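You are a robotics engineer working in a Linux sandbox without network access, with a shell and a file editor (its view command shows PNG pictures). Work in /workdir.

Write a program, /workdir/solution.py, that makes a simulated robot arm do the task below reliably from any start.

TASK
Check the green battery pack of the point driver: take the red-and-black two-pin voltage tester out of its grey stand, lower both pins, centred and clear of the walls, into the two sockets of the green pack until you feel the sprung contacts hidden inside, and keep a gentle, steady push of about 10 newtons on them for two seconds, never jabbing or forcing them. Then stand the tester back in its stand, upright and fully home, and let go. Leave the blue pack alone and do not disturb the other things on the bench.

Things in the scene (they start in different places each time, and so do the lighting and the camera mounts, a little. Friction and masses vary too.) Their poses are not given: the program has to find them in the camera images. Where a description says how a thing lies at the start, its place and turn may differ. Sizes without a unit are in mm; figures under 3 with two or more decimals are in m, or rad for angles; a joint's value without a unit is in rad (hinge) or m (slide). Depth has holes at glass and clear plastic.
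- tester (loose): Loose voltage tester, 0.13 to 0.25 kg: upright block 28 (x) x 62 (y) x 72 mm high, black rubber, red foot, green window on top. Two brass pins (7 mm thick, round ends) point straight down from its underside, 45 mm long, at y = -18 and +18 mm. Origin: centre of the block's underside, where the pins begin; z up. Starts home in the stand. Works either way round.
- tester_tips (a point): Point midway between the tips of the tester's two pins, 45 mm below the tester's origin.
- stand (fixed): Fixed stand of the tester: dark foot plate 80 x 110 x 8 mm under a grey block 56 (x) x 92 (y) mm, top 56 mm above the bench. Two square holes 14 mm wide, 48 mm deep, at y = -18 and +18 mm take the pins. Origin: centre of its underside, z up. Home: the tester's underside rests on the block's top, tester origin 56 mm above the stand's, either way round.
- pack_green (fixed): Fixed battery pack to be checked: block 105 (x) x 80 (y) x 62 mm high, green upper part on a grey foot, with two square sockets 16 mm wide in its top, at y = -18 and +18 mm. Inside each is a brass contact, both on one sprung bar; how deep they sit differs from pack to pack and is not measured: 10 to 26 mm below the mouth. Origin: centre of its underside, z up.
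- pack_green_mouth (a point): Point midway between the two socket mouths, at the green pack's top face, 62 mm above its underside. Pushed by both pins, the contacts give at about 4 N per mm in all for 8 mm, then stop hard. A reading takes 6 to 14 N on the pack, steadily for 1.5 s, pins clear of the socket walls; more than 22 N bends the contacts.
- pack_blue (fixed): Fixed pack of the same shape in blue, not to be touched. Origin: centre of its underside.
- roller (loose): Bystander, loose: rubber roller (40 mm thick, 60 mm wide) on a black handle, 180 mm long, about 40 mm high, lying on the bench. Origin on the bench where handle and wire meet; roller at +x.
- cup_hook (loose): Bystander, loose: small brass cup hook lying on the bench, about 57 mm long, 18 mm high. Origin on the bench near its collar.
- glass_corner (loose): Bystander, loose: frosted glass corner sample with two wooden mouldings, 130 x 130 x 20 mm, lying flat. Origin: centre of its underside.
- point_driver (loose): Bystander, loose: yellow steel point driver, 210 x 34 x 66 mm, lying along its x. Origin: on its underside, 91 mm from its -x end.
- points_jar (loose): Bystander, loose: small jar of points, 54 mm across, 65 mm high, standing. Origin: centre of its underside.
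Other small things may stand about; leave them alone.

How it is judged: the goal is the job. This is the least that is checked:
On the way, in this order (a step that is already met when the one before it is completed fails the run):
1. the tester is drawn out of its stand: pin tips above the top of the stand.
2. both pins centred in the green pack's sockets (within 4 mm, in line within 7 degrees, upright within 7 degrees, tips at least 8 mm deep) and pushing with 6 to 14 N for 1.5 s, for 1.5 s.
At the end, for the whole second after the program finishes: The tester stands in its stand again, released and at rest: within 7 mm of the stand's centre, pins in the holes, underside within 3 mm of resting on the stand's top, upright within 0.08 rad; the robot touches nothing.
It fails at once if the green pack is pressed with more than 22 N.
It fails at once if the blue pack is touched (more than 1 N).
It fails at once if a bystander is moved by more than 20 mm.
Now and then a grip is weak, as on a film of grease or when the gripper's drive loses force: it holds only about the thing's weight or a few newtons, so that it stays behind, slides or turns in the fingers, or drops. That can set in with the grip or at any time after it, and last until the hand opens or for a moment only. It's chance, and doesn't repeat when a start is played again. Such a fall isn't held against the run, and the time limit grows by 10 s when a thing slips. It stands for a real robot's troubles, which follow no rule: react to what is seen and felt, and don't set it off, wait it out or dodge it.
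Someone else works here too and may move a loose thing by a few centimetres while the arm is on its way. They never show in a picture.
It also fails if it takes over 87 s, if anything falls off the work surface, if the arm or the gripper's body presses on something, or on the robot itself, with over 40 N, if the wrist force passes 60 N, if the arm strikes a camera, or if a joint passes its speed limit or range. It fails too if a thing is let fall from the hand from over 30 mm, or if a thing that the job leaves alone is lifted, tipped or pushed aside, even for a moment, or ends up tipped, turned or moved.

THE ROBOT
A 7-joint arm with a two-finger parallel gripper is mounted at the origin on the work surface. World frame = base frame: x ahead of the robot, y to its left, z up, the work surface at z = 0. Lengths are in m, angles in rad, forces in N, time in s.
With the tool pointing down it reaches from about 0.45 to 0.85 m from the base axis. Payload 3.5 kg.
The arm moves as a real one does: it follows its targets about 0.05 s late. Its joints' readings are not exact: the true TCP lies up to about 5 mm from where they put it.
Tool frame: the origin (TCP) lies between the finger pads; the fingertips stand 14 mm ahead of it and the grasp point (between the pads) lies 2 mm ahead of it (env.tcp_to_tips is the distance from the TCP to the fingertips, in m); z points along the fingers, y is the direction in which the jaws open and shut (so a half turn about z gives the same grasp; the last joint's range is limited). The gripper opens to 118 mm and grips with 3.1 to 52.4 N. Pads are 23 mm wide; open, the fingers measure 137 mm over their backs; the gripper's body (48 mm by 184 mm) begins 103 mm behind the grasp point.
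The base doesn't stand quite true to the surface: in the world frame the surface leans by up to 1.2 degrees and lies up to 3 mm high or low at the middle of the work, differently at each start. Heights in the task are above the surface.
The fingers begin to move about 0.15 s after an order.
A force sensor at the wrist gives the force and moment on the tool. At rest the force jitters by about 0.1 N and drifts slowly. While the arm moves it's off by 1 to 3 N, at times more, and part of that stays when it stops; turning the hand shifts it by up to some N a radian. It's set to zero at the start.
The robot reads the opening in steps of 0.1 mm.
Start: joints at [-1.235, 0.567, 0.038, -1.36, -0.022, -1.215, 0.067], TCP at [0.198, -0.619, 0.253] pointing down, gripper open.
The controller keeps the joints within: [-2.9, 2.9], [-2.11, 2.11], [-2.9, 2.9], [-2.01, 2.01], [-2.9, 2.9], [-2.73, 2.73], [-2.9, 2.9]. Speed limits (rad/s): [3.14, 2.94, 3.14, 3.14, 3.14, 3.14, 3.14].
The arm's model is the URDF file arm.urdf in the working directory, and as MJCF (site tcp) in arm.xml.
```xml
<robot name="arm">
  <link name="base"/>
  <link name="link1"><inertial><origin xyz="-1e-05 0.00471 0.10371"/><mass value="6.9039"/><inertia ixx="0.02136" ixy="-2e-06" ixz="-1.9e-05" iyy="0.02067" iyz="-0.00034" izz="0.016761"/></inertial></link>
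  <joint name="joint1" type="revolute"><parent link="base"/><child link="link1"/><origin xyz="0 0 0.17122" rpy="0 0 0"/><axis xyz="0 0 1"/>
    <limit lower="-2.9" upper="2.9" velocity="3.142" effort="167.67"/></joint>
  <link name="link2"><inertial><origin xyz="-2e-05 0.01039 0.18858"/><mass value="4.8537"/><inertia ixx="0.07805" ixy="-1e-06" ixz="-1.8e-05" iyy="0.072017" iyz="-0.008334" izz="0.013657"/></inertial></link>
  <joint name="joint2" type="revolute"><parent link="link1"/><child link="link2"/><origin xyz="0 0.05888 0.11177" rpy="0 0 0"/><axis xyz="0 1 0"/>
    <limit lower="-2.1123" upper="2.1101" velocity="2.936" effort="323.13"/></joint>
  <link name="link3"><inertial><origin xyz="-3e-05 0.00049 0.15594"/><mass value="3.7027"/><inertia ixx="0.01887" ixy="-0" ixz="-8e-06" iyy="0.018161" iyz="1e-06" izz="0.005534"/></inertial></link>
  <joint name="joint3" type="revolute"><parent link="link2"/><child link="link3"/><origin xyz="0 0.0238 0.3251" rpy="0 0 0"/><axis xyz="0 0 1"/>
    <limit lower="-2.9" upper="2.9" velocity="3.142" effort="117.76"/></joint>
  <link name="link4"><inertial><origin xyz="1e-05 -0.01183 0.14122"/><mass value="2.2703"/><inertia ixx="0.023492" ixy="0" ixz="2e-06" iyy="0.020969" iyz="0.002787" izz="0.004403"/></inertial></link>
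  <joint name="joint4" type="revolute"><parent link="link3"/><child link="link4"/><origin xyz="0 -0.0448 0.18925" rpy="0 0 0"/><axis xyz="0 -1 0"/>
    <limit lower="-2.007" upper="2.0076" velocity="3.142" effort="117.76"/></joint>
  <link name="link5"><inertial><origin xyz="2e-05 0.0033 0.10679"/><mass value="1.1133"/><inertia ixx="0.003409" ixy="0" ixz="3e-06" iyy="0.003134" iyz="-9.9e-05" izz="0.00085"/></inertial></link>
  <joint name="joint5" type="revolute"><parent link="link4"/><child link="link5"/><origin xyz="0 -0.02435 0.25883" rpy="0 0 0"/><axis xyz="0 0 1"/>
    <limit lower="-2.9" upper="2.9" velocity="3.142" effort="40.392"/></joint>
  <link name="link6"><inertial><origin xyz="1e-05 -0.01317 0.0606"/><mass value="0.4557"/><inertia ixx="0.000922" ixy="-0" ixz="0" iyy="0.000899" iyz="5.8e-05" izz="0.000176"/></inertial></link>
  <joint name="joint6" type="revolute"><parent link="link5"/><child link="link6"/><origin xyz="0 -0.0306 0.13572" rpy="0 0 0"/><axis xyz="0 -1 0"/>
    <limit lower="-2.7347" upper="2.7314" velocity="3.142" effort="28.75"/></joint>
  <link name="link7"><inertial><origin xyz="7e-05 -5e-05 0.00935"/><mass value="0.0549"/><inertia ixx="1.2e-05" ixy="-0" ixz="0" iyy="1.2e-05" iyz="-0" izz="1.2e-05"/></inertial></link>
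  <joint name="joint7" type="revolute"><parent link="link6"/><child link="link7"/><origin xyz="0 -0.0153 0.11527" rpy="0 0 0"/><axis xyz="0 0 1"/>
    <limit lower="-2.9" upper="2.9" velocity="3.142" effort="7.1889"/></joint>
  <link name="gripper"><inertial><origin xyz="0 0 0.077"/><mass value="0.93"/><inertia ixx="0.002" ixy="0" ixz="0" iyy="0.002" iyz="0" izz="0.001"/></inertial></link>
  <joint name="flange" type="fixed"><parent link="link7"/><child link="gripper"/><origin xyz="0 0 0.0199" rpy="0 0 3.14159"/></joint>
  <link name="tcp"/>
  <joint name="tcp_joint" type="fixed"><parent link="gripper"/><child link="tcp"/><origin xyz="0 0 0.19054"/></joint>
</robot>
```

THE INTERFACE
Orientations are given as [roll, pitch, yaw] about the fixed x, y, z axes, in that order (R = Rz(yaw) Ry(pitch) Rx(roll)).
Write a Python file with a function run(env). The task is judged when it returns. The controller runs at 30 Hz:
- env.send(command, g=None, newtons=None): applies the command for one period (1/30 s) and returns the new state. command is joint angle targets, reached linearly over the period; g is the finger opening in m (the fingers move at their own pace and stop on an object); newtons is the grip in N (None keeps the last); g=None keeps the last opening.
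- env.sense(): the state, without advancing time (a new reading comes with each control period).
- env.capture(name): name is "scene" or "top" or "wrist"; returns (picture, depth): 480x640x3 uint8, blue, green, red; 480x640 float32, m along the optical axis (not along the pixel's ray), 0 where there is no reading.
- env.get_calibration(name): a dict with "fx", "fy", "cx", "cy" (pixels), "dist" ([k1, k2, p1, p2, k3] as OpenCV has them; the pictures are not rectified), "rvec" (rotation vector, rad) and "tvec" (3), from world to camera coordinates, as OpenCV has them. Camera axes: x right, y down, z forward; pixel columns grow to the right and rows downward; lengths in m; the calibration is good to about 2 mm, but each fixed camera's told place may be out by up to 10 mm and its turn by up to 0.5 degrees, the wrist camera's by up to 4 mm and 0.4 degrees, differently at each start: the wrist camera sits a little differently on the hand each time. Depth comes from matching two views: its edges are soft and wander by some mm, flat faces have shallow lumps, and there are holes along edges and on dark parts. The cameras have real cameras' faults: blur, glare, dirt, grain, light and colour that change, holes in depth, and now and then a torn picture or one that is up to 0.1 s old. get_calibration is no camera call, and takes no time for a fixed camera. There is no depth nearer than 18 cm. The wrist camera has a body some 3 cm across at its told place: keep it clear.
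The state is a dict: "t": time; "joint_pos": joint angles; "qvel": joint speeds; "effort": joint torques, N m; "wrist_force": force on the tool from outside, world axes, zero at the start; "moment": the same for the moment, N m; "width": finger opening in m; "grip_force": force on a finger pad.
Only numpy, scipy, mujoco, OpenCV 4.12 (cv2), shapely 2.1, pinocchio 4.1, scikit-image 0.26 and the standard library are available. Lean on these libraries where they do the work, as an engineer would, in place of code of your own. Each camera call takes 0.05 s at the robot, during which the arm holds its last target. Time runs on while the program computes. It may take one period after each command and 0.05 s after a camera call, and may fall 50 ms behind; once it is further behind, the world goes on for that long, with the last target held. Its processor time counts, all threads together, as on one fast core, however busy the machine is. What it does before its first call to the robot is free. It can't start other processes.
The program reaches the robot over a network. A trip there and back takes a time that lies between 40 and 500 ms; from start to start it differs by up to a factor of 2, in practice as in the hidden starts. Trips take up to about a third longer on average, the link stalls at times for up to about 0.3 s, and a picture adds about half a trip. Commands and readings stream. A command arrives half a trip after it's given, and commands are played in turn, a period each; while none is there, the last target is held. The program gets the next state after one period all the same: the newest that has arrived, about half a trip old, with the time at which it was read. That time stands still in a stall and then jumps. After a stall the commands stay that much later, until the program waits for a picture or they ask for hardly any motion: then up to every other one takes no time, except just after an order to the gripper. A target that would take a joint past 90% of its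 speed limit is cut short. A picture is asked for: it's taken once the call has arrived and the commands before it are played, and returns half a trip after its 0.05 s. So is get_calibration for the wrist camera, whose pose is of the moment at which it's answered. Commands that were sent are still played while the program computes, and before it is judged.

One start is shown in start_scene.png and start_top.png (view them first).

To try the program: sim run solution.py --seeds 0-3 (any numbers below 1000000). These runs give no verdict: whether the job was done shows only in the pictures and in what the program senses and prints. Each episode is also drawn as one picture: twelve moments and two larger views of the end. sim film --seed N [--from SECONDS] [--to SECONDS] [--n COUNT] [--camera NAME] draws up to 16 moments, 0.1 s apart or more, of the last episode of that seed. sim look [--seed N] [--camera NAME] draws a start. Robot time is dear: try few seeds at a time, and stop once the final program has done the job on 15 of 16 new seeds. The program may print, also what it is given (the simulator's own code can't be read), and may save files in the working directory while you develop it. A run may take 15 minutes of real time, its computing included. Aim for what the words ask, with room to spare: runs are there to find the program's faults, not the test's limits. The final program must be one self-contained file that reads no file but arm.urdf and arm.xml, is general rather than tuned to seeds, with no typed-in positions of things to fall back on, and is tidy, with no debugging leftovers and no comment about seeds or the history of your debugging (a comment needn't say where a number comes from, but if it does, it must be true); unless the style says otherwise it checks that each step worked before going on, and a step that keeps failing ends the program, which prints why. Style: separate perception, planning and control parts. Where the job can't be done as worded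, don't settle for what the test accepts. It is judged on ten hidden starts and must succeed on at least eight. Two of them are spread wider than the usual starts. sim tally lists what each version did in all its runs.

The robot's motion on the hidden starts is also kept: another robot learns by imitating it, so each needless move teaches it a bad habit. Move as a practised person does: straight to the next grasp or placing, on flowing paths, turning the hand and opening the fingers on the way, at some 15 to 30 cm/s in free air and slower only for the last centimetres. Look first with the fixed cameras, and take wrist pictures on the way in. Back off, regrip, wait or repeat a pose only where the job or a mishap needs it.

View /workdir/start_scene.png

View /workdir/start_top.png

```bash
cd /workdir; ls -la; cat arm.xml; sim --help; nproc; python --version
```

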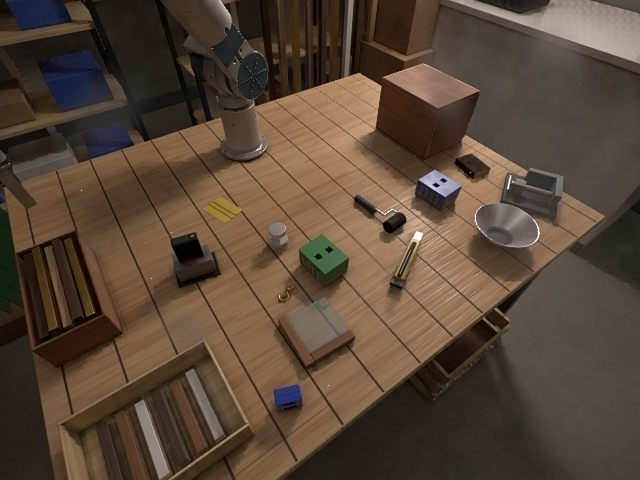

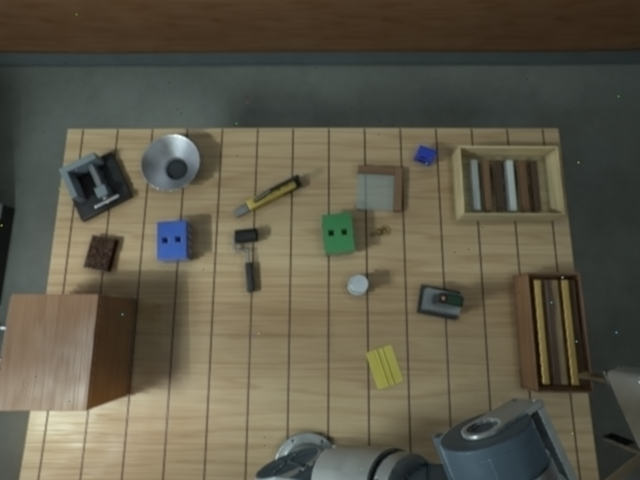

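```text
total 716
drwxr-xr-x  3 agent agent   4096 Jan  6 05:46 .
drwxr-xr-x 23 root  root    4096 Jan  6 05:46 ..
-rw-r--r--  1 agent agent   3471 Jan  1  1970 arm.urdf
-rw-r--r--  1 agent agent   2404 Jan  1  1970 arm.xml
drwxr-xr-x  2 agent agent   4096 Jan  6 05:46 pics
-rw-r--r--  1 agent agent 410406 Jan  1  1970 start_scene.png
-rw-r--r--  1 agent agent 297924 Jan  1  1970 start_top.png
<mujoco model="arm">
  <compiler angle="radian" eulerseq="XYZ"/>
  <worldbody>
    <body name="link1" pos="0 0 0.17122" euler="0 0 0">
      <joint name="joint1" axis="0 0 1" range="-2.9 2.9" armature="4.45"/>
      <inertial pos="-1e-05 0.00471 0.10371" mass="6.9039" fullinertia="0.02136 0.02067 0.016761 -2e-06 -1.9e-05 -0.00034"/>
      <body name="link2" pos="0 0.05888 0.11177" euler="0 0 0">
        <joint name="joint2" axis="0 1 0" range="-2.1123 2.1101" armature="11.7"/>
        <inertial pos="-2e-05 0.01039 0.18858" mass="4.8537" fullinertia="0.07805 0.072017 0.013657 -1e-06 -1.8e-05 -0.008334"/>
        <body name="link3" pos="0 0.0238 0.3251" euler="0 0 0">
          <joint name="joint3" axis="0 0 1" range="-2.9 2.9" armature="2.44"/>
          <inertial pos="-3e-05 0.00049 0.15594" mass="3.7027" fullinertia="0.01887 0.018161 0.005534 -0 -8e-06 1e-06"/>
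          <body name="link4" pos="0 -0.0448 0.18925" euler="0 0 0">
            <joint name="joint4" axis="0 -1 0" range="-2.007 2.0076" armature="1.5"/>
            <inertial pos="1e-05 -0.01183 0.14122" mass="2.2703" fullinertia="0.023492 0.020969 0.004403 0 2e-06 0.002787"/>
            <body name="link5" pos="0 -0.02435 0.25883" euler="0 0 0">
              <joint name="joint5" axis="0 0 1" range="-2.9 2.9" armature="0.248"/>
              <inertial pos="2e-05 0.0033 0.10679" mass="1.1133" fullinertia="0.003409 0.003134 0.00085 0 3e-06 -9.9e-05"/>
              <body name="link6" pos="0 -0.0306 0.13572" euler="0 0 0">
                <joint name="joint6" axis="0 -1 0" range="-2.7347 2.7314" armature="0.151"/>
                <inertial pos="1e-05 -0.01317 0.0606" mass="0.4557" fullinertia="0.000922 0.000899 0.000176 -0 0 5.8e-05"/>
                <body name="link7" pos="0 -0.0153 0.11527" euler="0 0 0">
                  <joint name="joint7" axis="0 0 1" range="-2.9 2.9" armature="0.0186"/>
                  <inertial pos="7e-05 -5e-05 0.00935" mass="0.0549" fullinertia="1.2e-05 1.2e-05 1.2e-05 -0 0 -0"/>
                  <body name="gripper" pos="0 0 0.0199" euler="0 0 3.14159">
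                    <inertial pos="0 0 0.077" mass="0.93" diaginertia="0.002 0.002 0.001"/>
                    <site name="tcp" pos="0 0 0.19054"/>
                  </body>
                </body>
              </body>
            </body>
          </body>
        </body>
      </body>
    </body>
  </worldbody>
</mujoco>usage: sim [-h] {run,look,film,tally} ...

positional arguments:
  {run,look,film,tally}

options:
  -h, --help            show this help message and exit
4
Python 3.13.15
```

```bash
cd /workdir; for c in run look film tally; do sim $c --help; done; ls pics; sim tally
```

```text
usage: sim run [-h] [--seeds SEEDS] [--film] program

positional arguments:
  program

options:
  -h, --help     show this help message and exit
  --seeds SEEDS
  --film
usage: sim look [-h] [--seed SEED] [--camera CAMERA]

options:
  -h, --help       show this help message and exit
  --seed SEED
  --camera CAMERA
usage: sim film [-h] [--seed SEED] [--from START] [--to STOP] [--n N]
                [--camera CAMERA]

options:
  -h, --help       show this help message and exit
  --seed SEED
  --from START
  --to STOP
  --n N
  --camera CAMERA
usage: sim tally [-h] [program]

positional arguments:
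  program

options:
  -h, --help  show this help message and exit
no runs yet
```

```bash
cd /workdir; mkdir -p data; cat > probe.py <<'E'
import numpy as np, pickle, time, os
def run(env):
    s=env.sense(); print(s); print(env.tcp_to_tips, [a for a in dir(env) if not a.startswith('_')])
    out={'s':s}
    for n in ['top','scene','wrist','top','scene']:
        t0=env.sense()['t']
        im,d=env.capture(n); t1=env.sense()['t']; c=env.get_calibration(n)
        print(n,t0,t1,env.sense()['t'])
        out.setdefault(n,[]).append((im,d,c))
    for n in ['top','scene','wrist']: print(out[n][0][2])
    for i in range(10):
        s=env.send(out['s']['joint_pos']); print(s['t'],s['wrist_force'])
    k=0
    while os.path.exists(f'/workdir/data/p{k}.pkl'): k+=1
    pickle.dump(out,open(f'/workdir/data/p{k}.pkl','wb'))
E
time sim run probe.py --seeds 0-5; ls data pics
```

```text
seed 0: ran (3.13 s)
  peaks (forces smoothed over 0.04 s; joint_speed as a share of its limit): {'wrist_N': 0.1, 'joint_speed': 0.0}
  printed:
    {'t': 0.0, 'joint_pos': array([-1.23519555,  0.56742625,  0.03860912, -1.36061191, -0.02201386,
           -1.21530479,  0.06700306]), 'qvel': array([-0.00148017, -0.0006384 , -0.00147766, -0.00041341,  0.00078277,
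            0.00268199,  0.00022093]), 'effort': array([-2.06821785e-01, -5.40282095e+01, -1.69007680e+00,  1.18741586e+01,
           -5.78258516e-01,  5.92987954e-03,  1.21853874e-02]), 'wrist_force': array([0., 0., 0.]), 'moment': array([-0.00413416, -0.00267413, -0.00621843]), 'grip_force': 0.0, 'width': 0.117936}
    0.014 ['PlanningError', 'capture', 'get_calibration', 'send', 'sense', 'tcp_to_tips']
    top 0.0 0.1917 0.1917
    scene 0.1917 0.4583 0.4583
    wrist 0.4583 0.7083 0.8333
    top 0.8333 1.075 1.075
    scene 1.075 1.3583 1.3583
    {'fx': 426.58666666666664, 'fy': 426.58666666666664, 'cx': 319.5, 'cy': 239.5, 'dist': array([-0.05,  0.06,  0.  ,  0.  ,  0.  ]), 'rvec': array([ 2.07574977, -2.1385845 ,  0.20812833]), 'tvec': array([-0.04092611,  0.60307069,  1.08805711])}
    {'fx': 348.66666666666663, 'fy': 348.66666666666663, 'cx': 319.8333333333333, 'cy': 239.83333333333334, 'dist': array([0., 0., 0., 0., 0.]), 'rvec': array([ 2.21019252,  1.09758669, -0.39456143]), 'tvec': array([-0.32106719, -0.32919193,  1.28649226])}
    {'fx': 420.02666666666664, 'fy': 418.7066666666666, 'cx': 319.5, 'cy': 239.5, 'dist': array([-0.05921,  0.055  ,  0.     ,  0.     ,  0.     ]), 'rvec': array([-0.47139127,  3.03916708,  0.39811053]), 'tvec': array([-0.00166311,  0.5944013 ,  0.5973453 ])}
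    1.3917 [-0.28002358 -0.10261349 -0.07527852]
    1.425 [ 0.00268914  0.16978266 -0.12875097]
    1.4667 [-0.04381913  0.09215141 -0.01873706]
    1.4917 [-0.0296638  -0.08889764 -0.15137126]
    1.525 [-0.17053942 -0.07673872 -0.01318129]
    1.5583 [-0.10099843 -0.11044353 -0.24472389]
    1.5917 [ 0.03551067 -0.08171773 -0.01415231]
    1.6167 [-0.07111122 -0.19075373 -0.10321651]
    1.6667 [ 0.1119517   0.00063537 -0.11277089]
    1.6917 [ 0.02360911 -0.00873409 -0.2455652 ]
seed 1: ran (3.22 s)
  peaks (forces smoothed over 0.04 s; joint_speed as a share of its limit): {'wrist_N': 0.02, 'joint_speed': 0.0}
  printed:
    {'t': 0.0, 'joint_pos': array([-1.23521969,  0.56743906,  0.03859087, -1.3606121 , -0.02201944,
           -1.21529759,  0.06699924]), 'qvel': array([-1.39211098e-03,  1.05187455e-04,  1.25027793e-03,  1.41163211e-03,
            8.52881766e-04,  1.14472450e-03,  5.21346424e-05]), 'effort': array([ 6.00790041e-01, -3.90846859e+01, -1.43455169e+00,  1.18478158e+01,
           -5.25821813e-01, -1.59950804e-03,  1.19537724e-02]), 'wrist_force': array([0., 0., 0.]), 'moment': array([ 0.00613641, -0.01403982,  0.00415382]), 'grip_force': 0.0, 'width': 0.117936}
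    0.014 ['PlanningError', 'capture', 'get_calibration', 'send', 'sense', 'tcp_to_tips']
    top 0.0 0.1833 0.1833
    scene 0.1833 0.4667 0.4667
    wrist 0.4667 0.725 0.8667
    top 0.8667 1.1667 1.1667
    scene 1.1667 1.4167 1.4167
    {'fx': 426.58666666666664, 'fy': 426.58666666666664, 'cx': 319.5, 'cy': 239.5, 'dist': array([-0.05,  0.06,  0.  ,  0.  ,  0.  ]), 'rvec': array([ 2.0696392 , -2.15669124,  0.20490274]), 'tvec': array([-0.01375444,  0.59498123,  1.1116928 ])}
    {'fx': 348.66666666666663, 'fy': 348.66666666666663, 'cx': 319.8333333333333, 'cy': 239.83333333333334, 'dist': array([0., 0., 0., 0., 0.]), 'rvec': array([ 2.19127235,  1.03949331, -0.41745238]), 'tvec': array([-0.34511238, -0.30879677,  1.2745601 ])}
    {'fx': 420.02666666666664, 'fy': 418.7066666666666, 'cx': 319.5, 'cy': 239.5, 'dist': array([-0.05921,  0.055  ,  0.     ,  0.     ,  0.     ]), 'rvec': array([-0.47126012,  3.03875137,  0.39979195]), 'tvec': array([-0.00168261,  0.59409229,  0.59726397])}
    1.4583 [0.08823597 0.13158149 0.05367848]
    1.4667 [0.09403074 0.11999867 0.02305684]
    1.525 [ 0.11148399 -0.01767884 -0.00141542]
    1.55 [ 0.16793853 -0.10228654  0.08505789]
    1.5917 [-0.10958974  0.05457311  0.19265392]
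    1.6167 [0.05714796 0.14652407 0.23990346]
    1.65 [0.00207936 0.09215301 0.07406628]
    1.6833 [-0.05248204 -0.08210582  0.01214799]
    1.725 [-0.02498727 -0.06375724 -0.02733564]
    1.7583 [-0.14007906 -0.055402   -0.00191963]
seed 2: ran (2.93 s)
  peaks (forces smoothed over 0.04 s; joint_speed as a share of its limit): {'wrist_N': 0.1, 'joint_speed': 0.0}
  printed:
    {'t': 0.0, 'joint_pos': array([-1.23518482,  0.5674271 ,  0.03861163, -1.36061228, -0.02201402,
           -1.21529859,  0.06700061]), 'qvel': array([ 1.09991628e-03,  2.88978786e-04,  5.96068846e-04, -1.19087423e-03,
            8.05832254e-04,  1.00740889e-04, -2.43568522e-05]), 'effort': array([-3.96081709e-01, -5.39586837e+01, -1.76266572e+00,  1.53239994e+01,
           -5.84133460e-01,  8.46946967e-03, -2.13454135e-03]), 'wrist_force': array([0., 0., 0.]), 'moment': array([ 0.00154543,  0.00806262, -0.00439121]), 'grip_force': 0.0, 'width': 0.117936}
    0.014 ['PlanningError', 'capture', 'get_calibration', 'send', 'sense', 'tcp_to_tips']
    top 0.0 0.1583 0.1583
    scene 0.1583 0.3833 0.3833
    wrist 0.3833 0.6083 0.725
    top 0.725 0.9333 0.9333
    scene 0.9333 1.1667 1.1667
    {'fx': 426.58666666666664, 'fy': 426.58666666666664, 'cx': 319.5, 'cy': 239.5, 'dist': array([-0.05,  0.06,  0.  ,  0.  ,  0.  ]), 'rvec': array([ 1.99054481, -2.21585054,  0.22806125]), 'tvec': array([0.00900623, 0.60723403, 1.10732367])}
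    {'fx': 348.66666666666663, 'fy': 348.66666666666663, 'cx': 319.8333333333333, 'cy': 239.83333333333334, 'dist': array([0., 0., 0., 0., 0.]), 'rvec': array([ 2.21055593,  1.11100113, -0.41178297]), 'tvec': array([-0.31302111, -0.35223748,  1.28049848])}
    {'fx': 420.02666666666664, 'fy': 418.7066666666666, 'cx': 319.5, 'cy': 239.5, 'dist': array([-0.05921,  0.055  ,  0.     ,  0.     ,  0.     ]), 'rvec': array([-0.47140538,  3.03916913,  0.39810361]), 'tvec': array([-0.00166921,  0.59439982,  0.59735045])}
    1.2 [-0.18259192  0.0793471  -0.08127608]
    1.225 [-0.07830843  0.09530655  0.03025007]
    1.25 [-0.08624273  0.10148207 -0.01717801]
    1.3 [-0.08302901  0.07749023  0.01096665]
    1.3417 [-0.04425985 -0.03524595  0.05551969]
    1.375 [ 0.24374764 -0.05235206  0.04585371]
    1.4083 [-0.10616678 -0.06213616  0.14216795]
    1.4333 [ 0.2655833  -0.01870667 -0.03632079]
    1.4583 [0.28393912 0.01610262 0.04344016]
    1.5 [ 0.16548461 -0.12941904 -0.08886632]
seed 3: ran (2.67 s)
  peaks (forces smoothed over 0.04 s; joint_speed as a share of its limit): {'wrist_N': 0.12, 'joint_speed': 0.0}
  printed:
    {'t': 0.0, 'joint_pos': array([-1.23517341,  0.56743726,  0.03862267, -1.36060877, -0.02200584,
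           -1.21529658,  0.067001  ]), 'qvel': array([ 1.92456587e-04,  8.21050299e-04, -4.86307756e-05, -1.76201847e-03,
           -2.54918727e-04,  8.92367294e-04,  3.71822197e-04]), 'effort': array([-7.87211903e-01, -5.46154993e+01, -1.96338657e+00,  1.17833714e+01,
           -6.06182808e-01, -1.28709204e-02,  1.47598820e-02]), 'wrist_force': array([0., 0., 0.]), 'moment': array([-0.00408405, -0.00567756, -0.00868198]), 'grip_force': 0.0, 'width': 0.117936}
    0.014 ['PlanningError', 'capture', 'get_calibration', 'send', 'sense', 'tcp_to_tips']
    top 0.0 0.1333 0.1333
    scene 0.1333 0.3083 0.3083
    wrist 0.3083 0.4833 0.5667
    top 0.5667 0.7667 0.7667
    scene 0.7667 0.9333 0.9333
    {'fx': 426.58666666666664, 'fy': 426.58666666666664, 'cx': 319.5, 'cy': 239.5, 'dist': array([-0.05,  0.06,  0.  ,  0.  ,  0.  ]), 'rvec': array([ 2.13396741, -2.08667589,  0.20087454]), 'tvec': array([-0.04764892,  0.57819523,  1.11370641])}
    {'fx': 348.66666666666663, 'fy': 348.66666666666663, 'cx': 319.8333333333333, 'cy': 239.83333333333334, 'dist': array([0., 0., 0., 0., 0.]), 'rvec': array([ 2.22304377,  1.11235746, -0.38893603]), 'tvec': array([-0.31529888, -0.36275336,  1.27606656])}
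    {'fx': 420.02666666666664, 'fy': 418.7066666666666, 'cx': 319.5, 'cy': 239.5, 'dist': array([-0.05921,  0.055  ,  0.     ,  0.     ,  0.     ]), 'rvec': array([-0.47144257,  3.03916568,  0.39812263]), 'tvec': array([-0.00165899,  0.59440314,  0.59734235])}
    0.9667 [ 0.14000484 -0.20157456  0.05486002]
    1.0 [-0.0209137  -0.17585045 -0.02726423]
    1.0333 [ 0.05911027 -0.10406079 -0.19623799]
    1.0667 [-0.0345455   0.00501541 -0.06043464]
    1.1 [ 0.02864208 -0.07379125  0.24752378]
    1.125 [ 0.13039843 -0.02911032 -0.06430482]
    1.1667 [ 0.03689071  0.21765168 -0.15834091]
    1.2 [ 0.15333751 -0.12267509  0.03224589]
    1.225 [-0.05935777 -0.0720548   0.02584557]
    1.2667 [0.02964025 0.13330616 0.06383328]
seed 4: ran (2.94 s)
  peaks (forces smoothed over 0.04 s; joint_speed as a share of its limit): {'wrist_N': 0.11, 'joint_speed': 0.0}
  printed:
    {'t': 0.0, 'joint_pos': array([-1.23521514,  0.56743597,  0.0385956 , -1.36060799, -0.02201777,
           -1.21529773,  0.06699703]), 'qvel': array([-0.0004646 , -0.00069433, -0.00105488,  0.000128  ,  0.00029783,
           -0.00031589, -0.00027078]), 'effort': array([ 4.84654392e-01, -5.45456063e+01, -1.51416191e+00,  1.18095726e+01,
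           -5.46818132e-01,  3.09148723e-03, -5.31395991e-03]), 'wrist_force': array([0., 0., 0.]), 'moment': array([ 0.01612606, -0.01158241,  0.01731754]), 'grip_force': 0.0, 'width': 0.117936}
    0.014 ['PlanningError', 'capture', 'get_calibration', 'send', 'sense', 'tcp_to_tips']
    top 0.0 0.1583 0.1583
    scene 0.1583 0.3833 0.3833
    wrist 0.3833 0.6083 0.7333
    top 0.7333 0.95 0.95
    scene 0.95 1.175 1.175
    {'fx': 426.58666666666664, 'fy': 426.58666666666664, 'cx': 319.5, 'cy': 239.5, 'dist': array([-0.05,  0.06,  0.  ,  0.  ,  0.  ]), 'rvec': array([ 2.20018757, -2.01973087,  0.21425421]), 'tvec': array([-0.08850673,  0.59141171,  1.11331348])}
    {'fx': 348.66666666666663, 'fy': 348.66666666666663, 'cx': 319.8333333333333, 'cy': 239.83333333333334, 'dist': array([0., 0., 0., 0., 0.]), 'rvec': array([ 2.18719966,  1.09374287, -0.45271344]), 'tvec': array([-0.31690226, -0.29466341,  1.29872895])}
    {'fx': 420.02666666666664, 'fy': 418.7066666666666, 'cx': 319.5, 'cy': 239.5, 'dist': array([-0.05921,  0.055  ,  0.     ,  0.     ,  0.     ]), 'rvec': array([-0.47134316,  3.03917223,  0.39809239]), 'tvec': array([-0.00167286,  0.59440599,  0.59734689])}
    1.2 [ 0.16921267  0.02038782 -0.1797483 ]
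    1.2417 [0.1980579  0.18357512 0.03181373]
    1.275 [ 0.07618299  0.07953712 -0.08560802]
    1.3083 [0.03324051 0.07867722 0.08151104]
    1.3417 [-0.02608677  0.1786857  -0.16595204]
    1.3833 [-0.01800103  0.20498859 -0.15155842]
    1.4083 [0.09010445 0.22295466 0.0252576 ]
    1.4417 [0.0233761  0.04380946 0.09898122]
    1.475 [-0.20801947  0.06809866 -0.09952467]
    1.5083 [ 0.02187971  0.24741108 -0.10220011]
seed 5: ran (2.95 s)
  peaks (forces smoothed over 0.04 s; joint_speed as a share of its limit): {'wrist_N': 0.12, 'joint_speed': 0.0}
  printed:
    {'t': 0.0, 'joint_pos': array([-1.23518877,  0.56742116,  0.03860731, -1.36061689, -0.02201177,
           -1.21530546,  0.06699631]), 'qvel': array([-0.00080406, -0.00103943,  0.00060111, -0.0001584 ,  0.00023565,
           -0.00151922, -0.00097216]), 'effort': array([-3.17075118e-01, -5.37385035e+01, -1.70115234e+00,  1.18926523e+01,
           -5.88919689e-01,  1.48549280e-02,  1.75941276e-02]), 'wrist_force': array([0., 0., 0.]), 'moment': array([-0.00136284,  0.00364788,  0.0058476 ]), 'grip_force': 0.0, 'width': 0.117936}
    0.014 ['PlanningError', 'capture', 'get_calibration', 'send', 'sense', 'tcp_to_tips']
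    top 0.0 0.1667 0.1667
    scene 0.1667 0.4 0.4
    wrist 0.4 0.6 0.725
    top 0.725 0.9667 0.9667
    scene 0.9667 1.2 1.2
    {'fx': 426.58666666666664, 'fy': 426.58666666666664, 'cx': 319.5, 'cy': 239.5, 'dist': array([-0.05,  0.06,  0.  ,  0.  ,  0.  ]), 'rvec': array([ 1.98804489, -2.22537177,  0.20730076]), 'tvec': array([0.01092024, 0.59152556, 1.09635757])}
    {'fx': 348.66666666666663, 'fy': 348.66666666666663, 'cx': 319.8333333333333, 'cy': 239.83333333333334, 'dist': array([0., 0., 0., 0., 0.]), 'rvec': array([ 2.1968544 ,  1.08803447, -0.38393474]), 'tvec': array([-0.3310078 , -0.33929518,  1.28002129])}
    {'fx': 420.02666666666664, 'fy': 418.7066666666666, 'cx': 319.5, 'cy': 239.5, 'dist': array([-0.05921,  0.055  ,  0.     ,  0.     ,  0.     ]), 'rvec': array([-0.47139822,  3.0391684 ,  0.39810433]), 'tvec': array([-0.00166766,  0.59439841,  0.59735   ])}
    1.225 [-0.10282974 -0.04359327 -0.16591767]
    1.25 [-0.11698237 -0.04023703  0.09125402]
    1.2917 [ 0.03345195  0.02294688 -0.04472814]
    1.325 [-0.10419373  0.11622667 -0.1123886 ]
    1.3667 [-0.01717859  0.13462955 -0.0533753 ]
    1.3917 [-0.01663439  0.07792343 -0.13441703]
    1.425 [ 0.01410793  0.0342633  -0.09976427]
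    1.4583 [-0.23700046  0.16410543 -0.08210532]
    1.5 [-0.19045959 -0.10567146  0.01394751]
    1.525 [ 0.10893909 -0.02656645 -0.00027938]
seed 0 drawn, picture: /workdir/pics/film_6_0.png
seed 1 drawn, picture: /workdir/pics/film_6_1.png
seed 2 drawn, picture: /workdir/pics/film_6_2.png
seed 3 drawn, picture: /workdir/pics/film_6_3.png
seed 4 drawn, picture: /workdir/pics/film_6_4.png
seed 5 drawn, picture: /workdir/pics/film_6_5.png
6 run
data:
p0.pkl
p1.pkl
p2.pkl
p3.pkl
p4.pkl
p5.pkl

pics:
film_6_0.png
film_6_1.png
film_6_2.png
film_6_3.png
film_6_4.png
film_6_5.png

real	0m19.102s
user	0m0.027s
sys	0m0.004s
```

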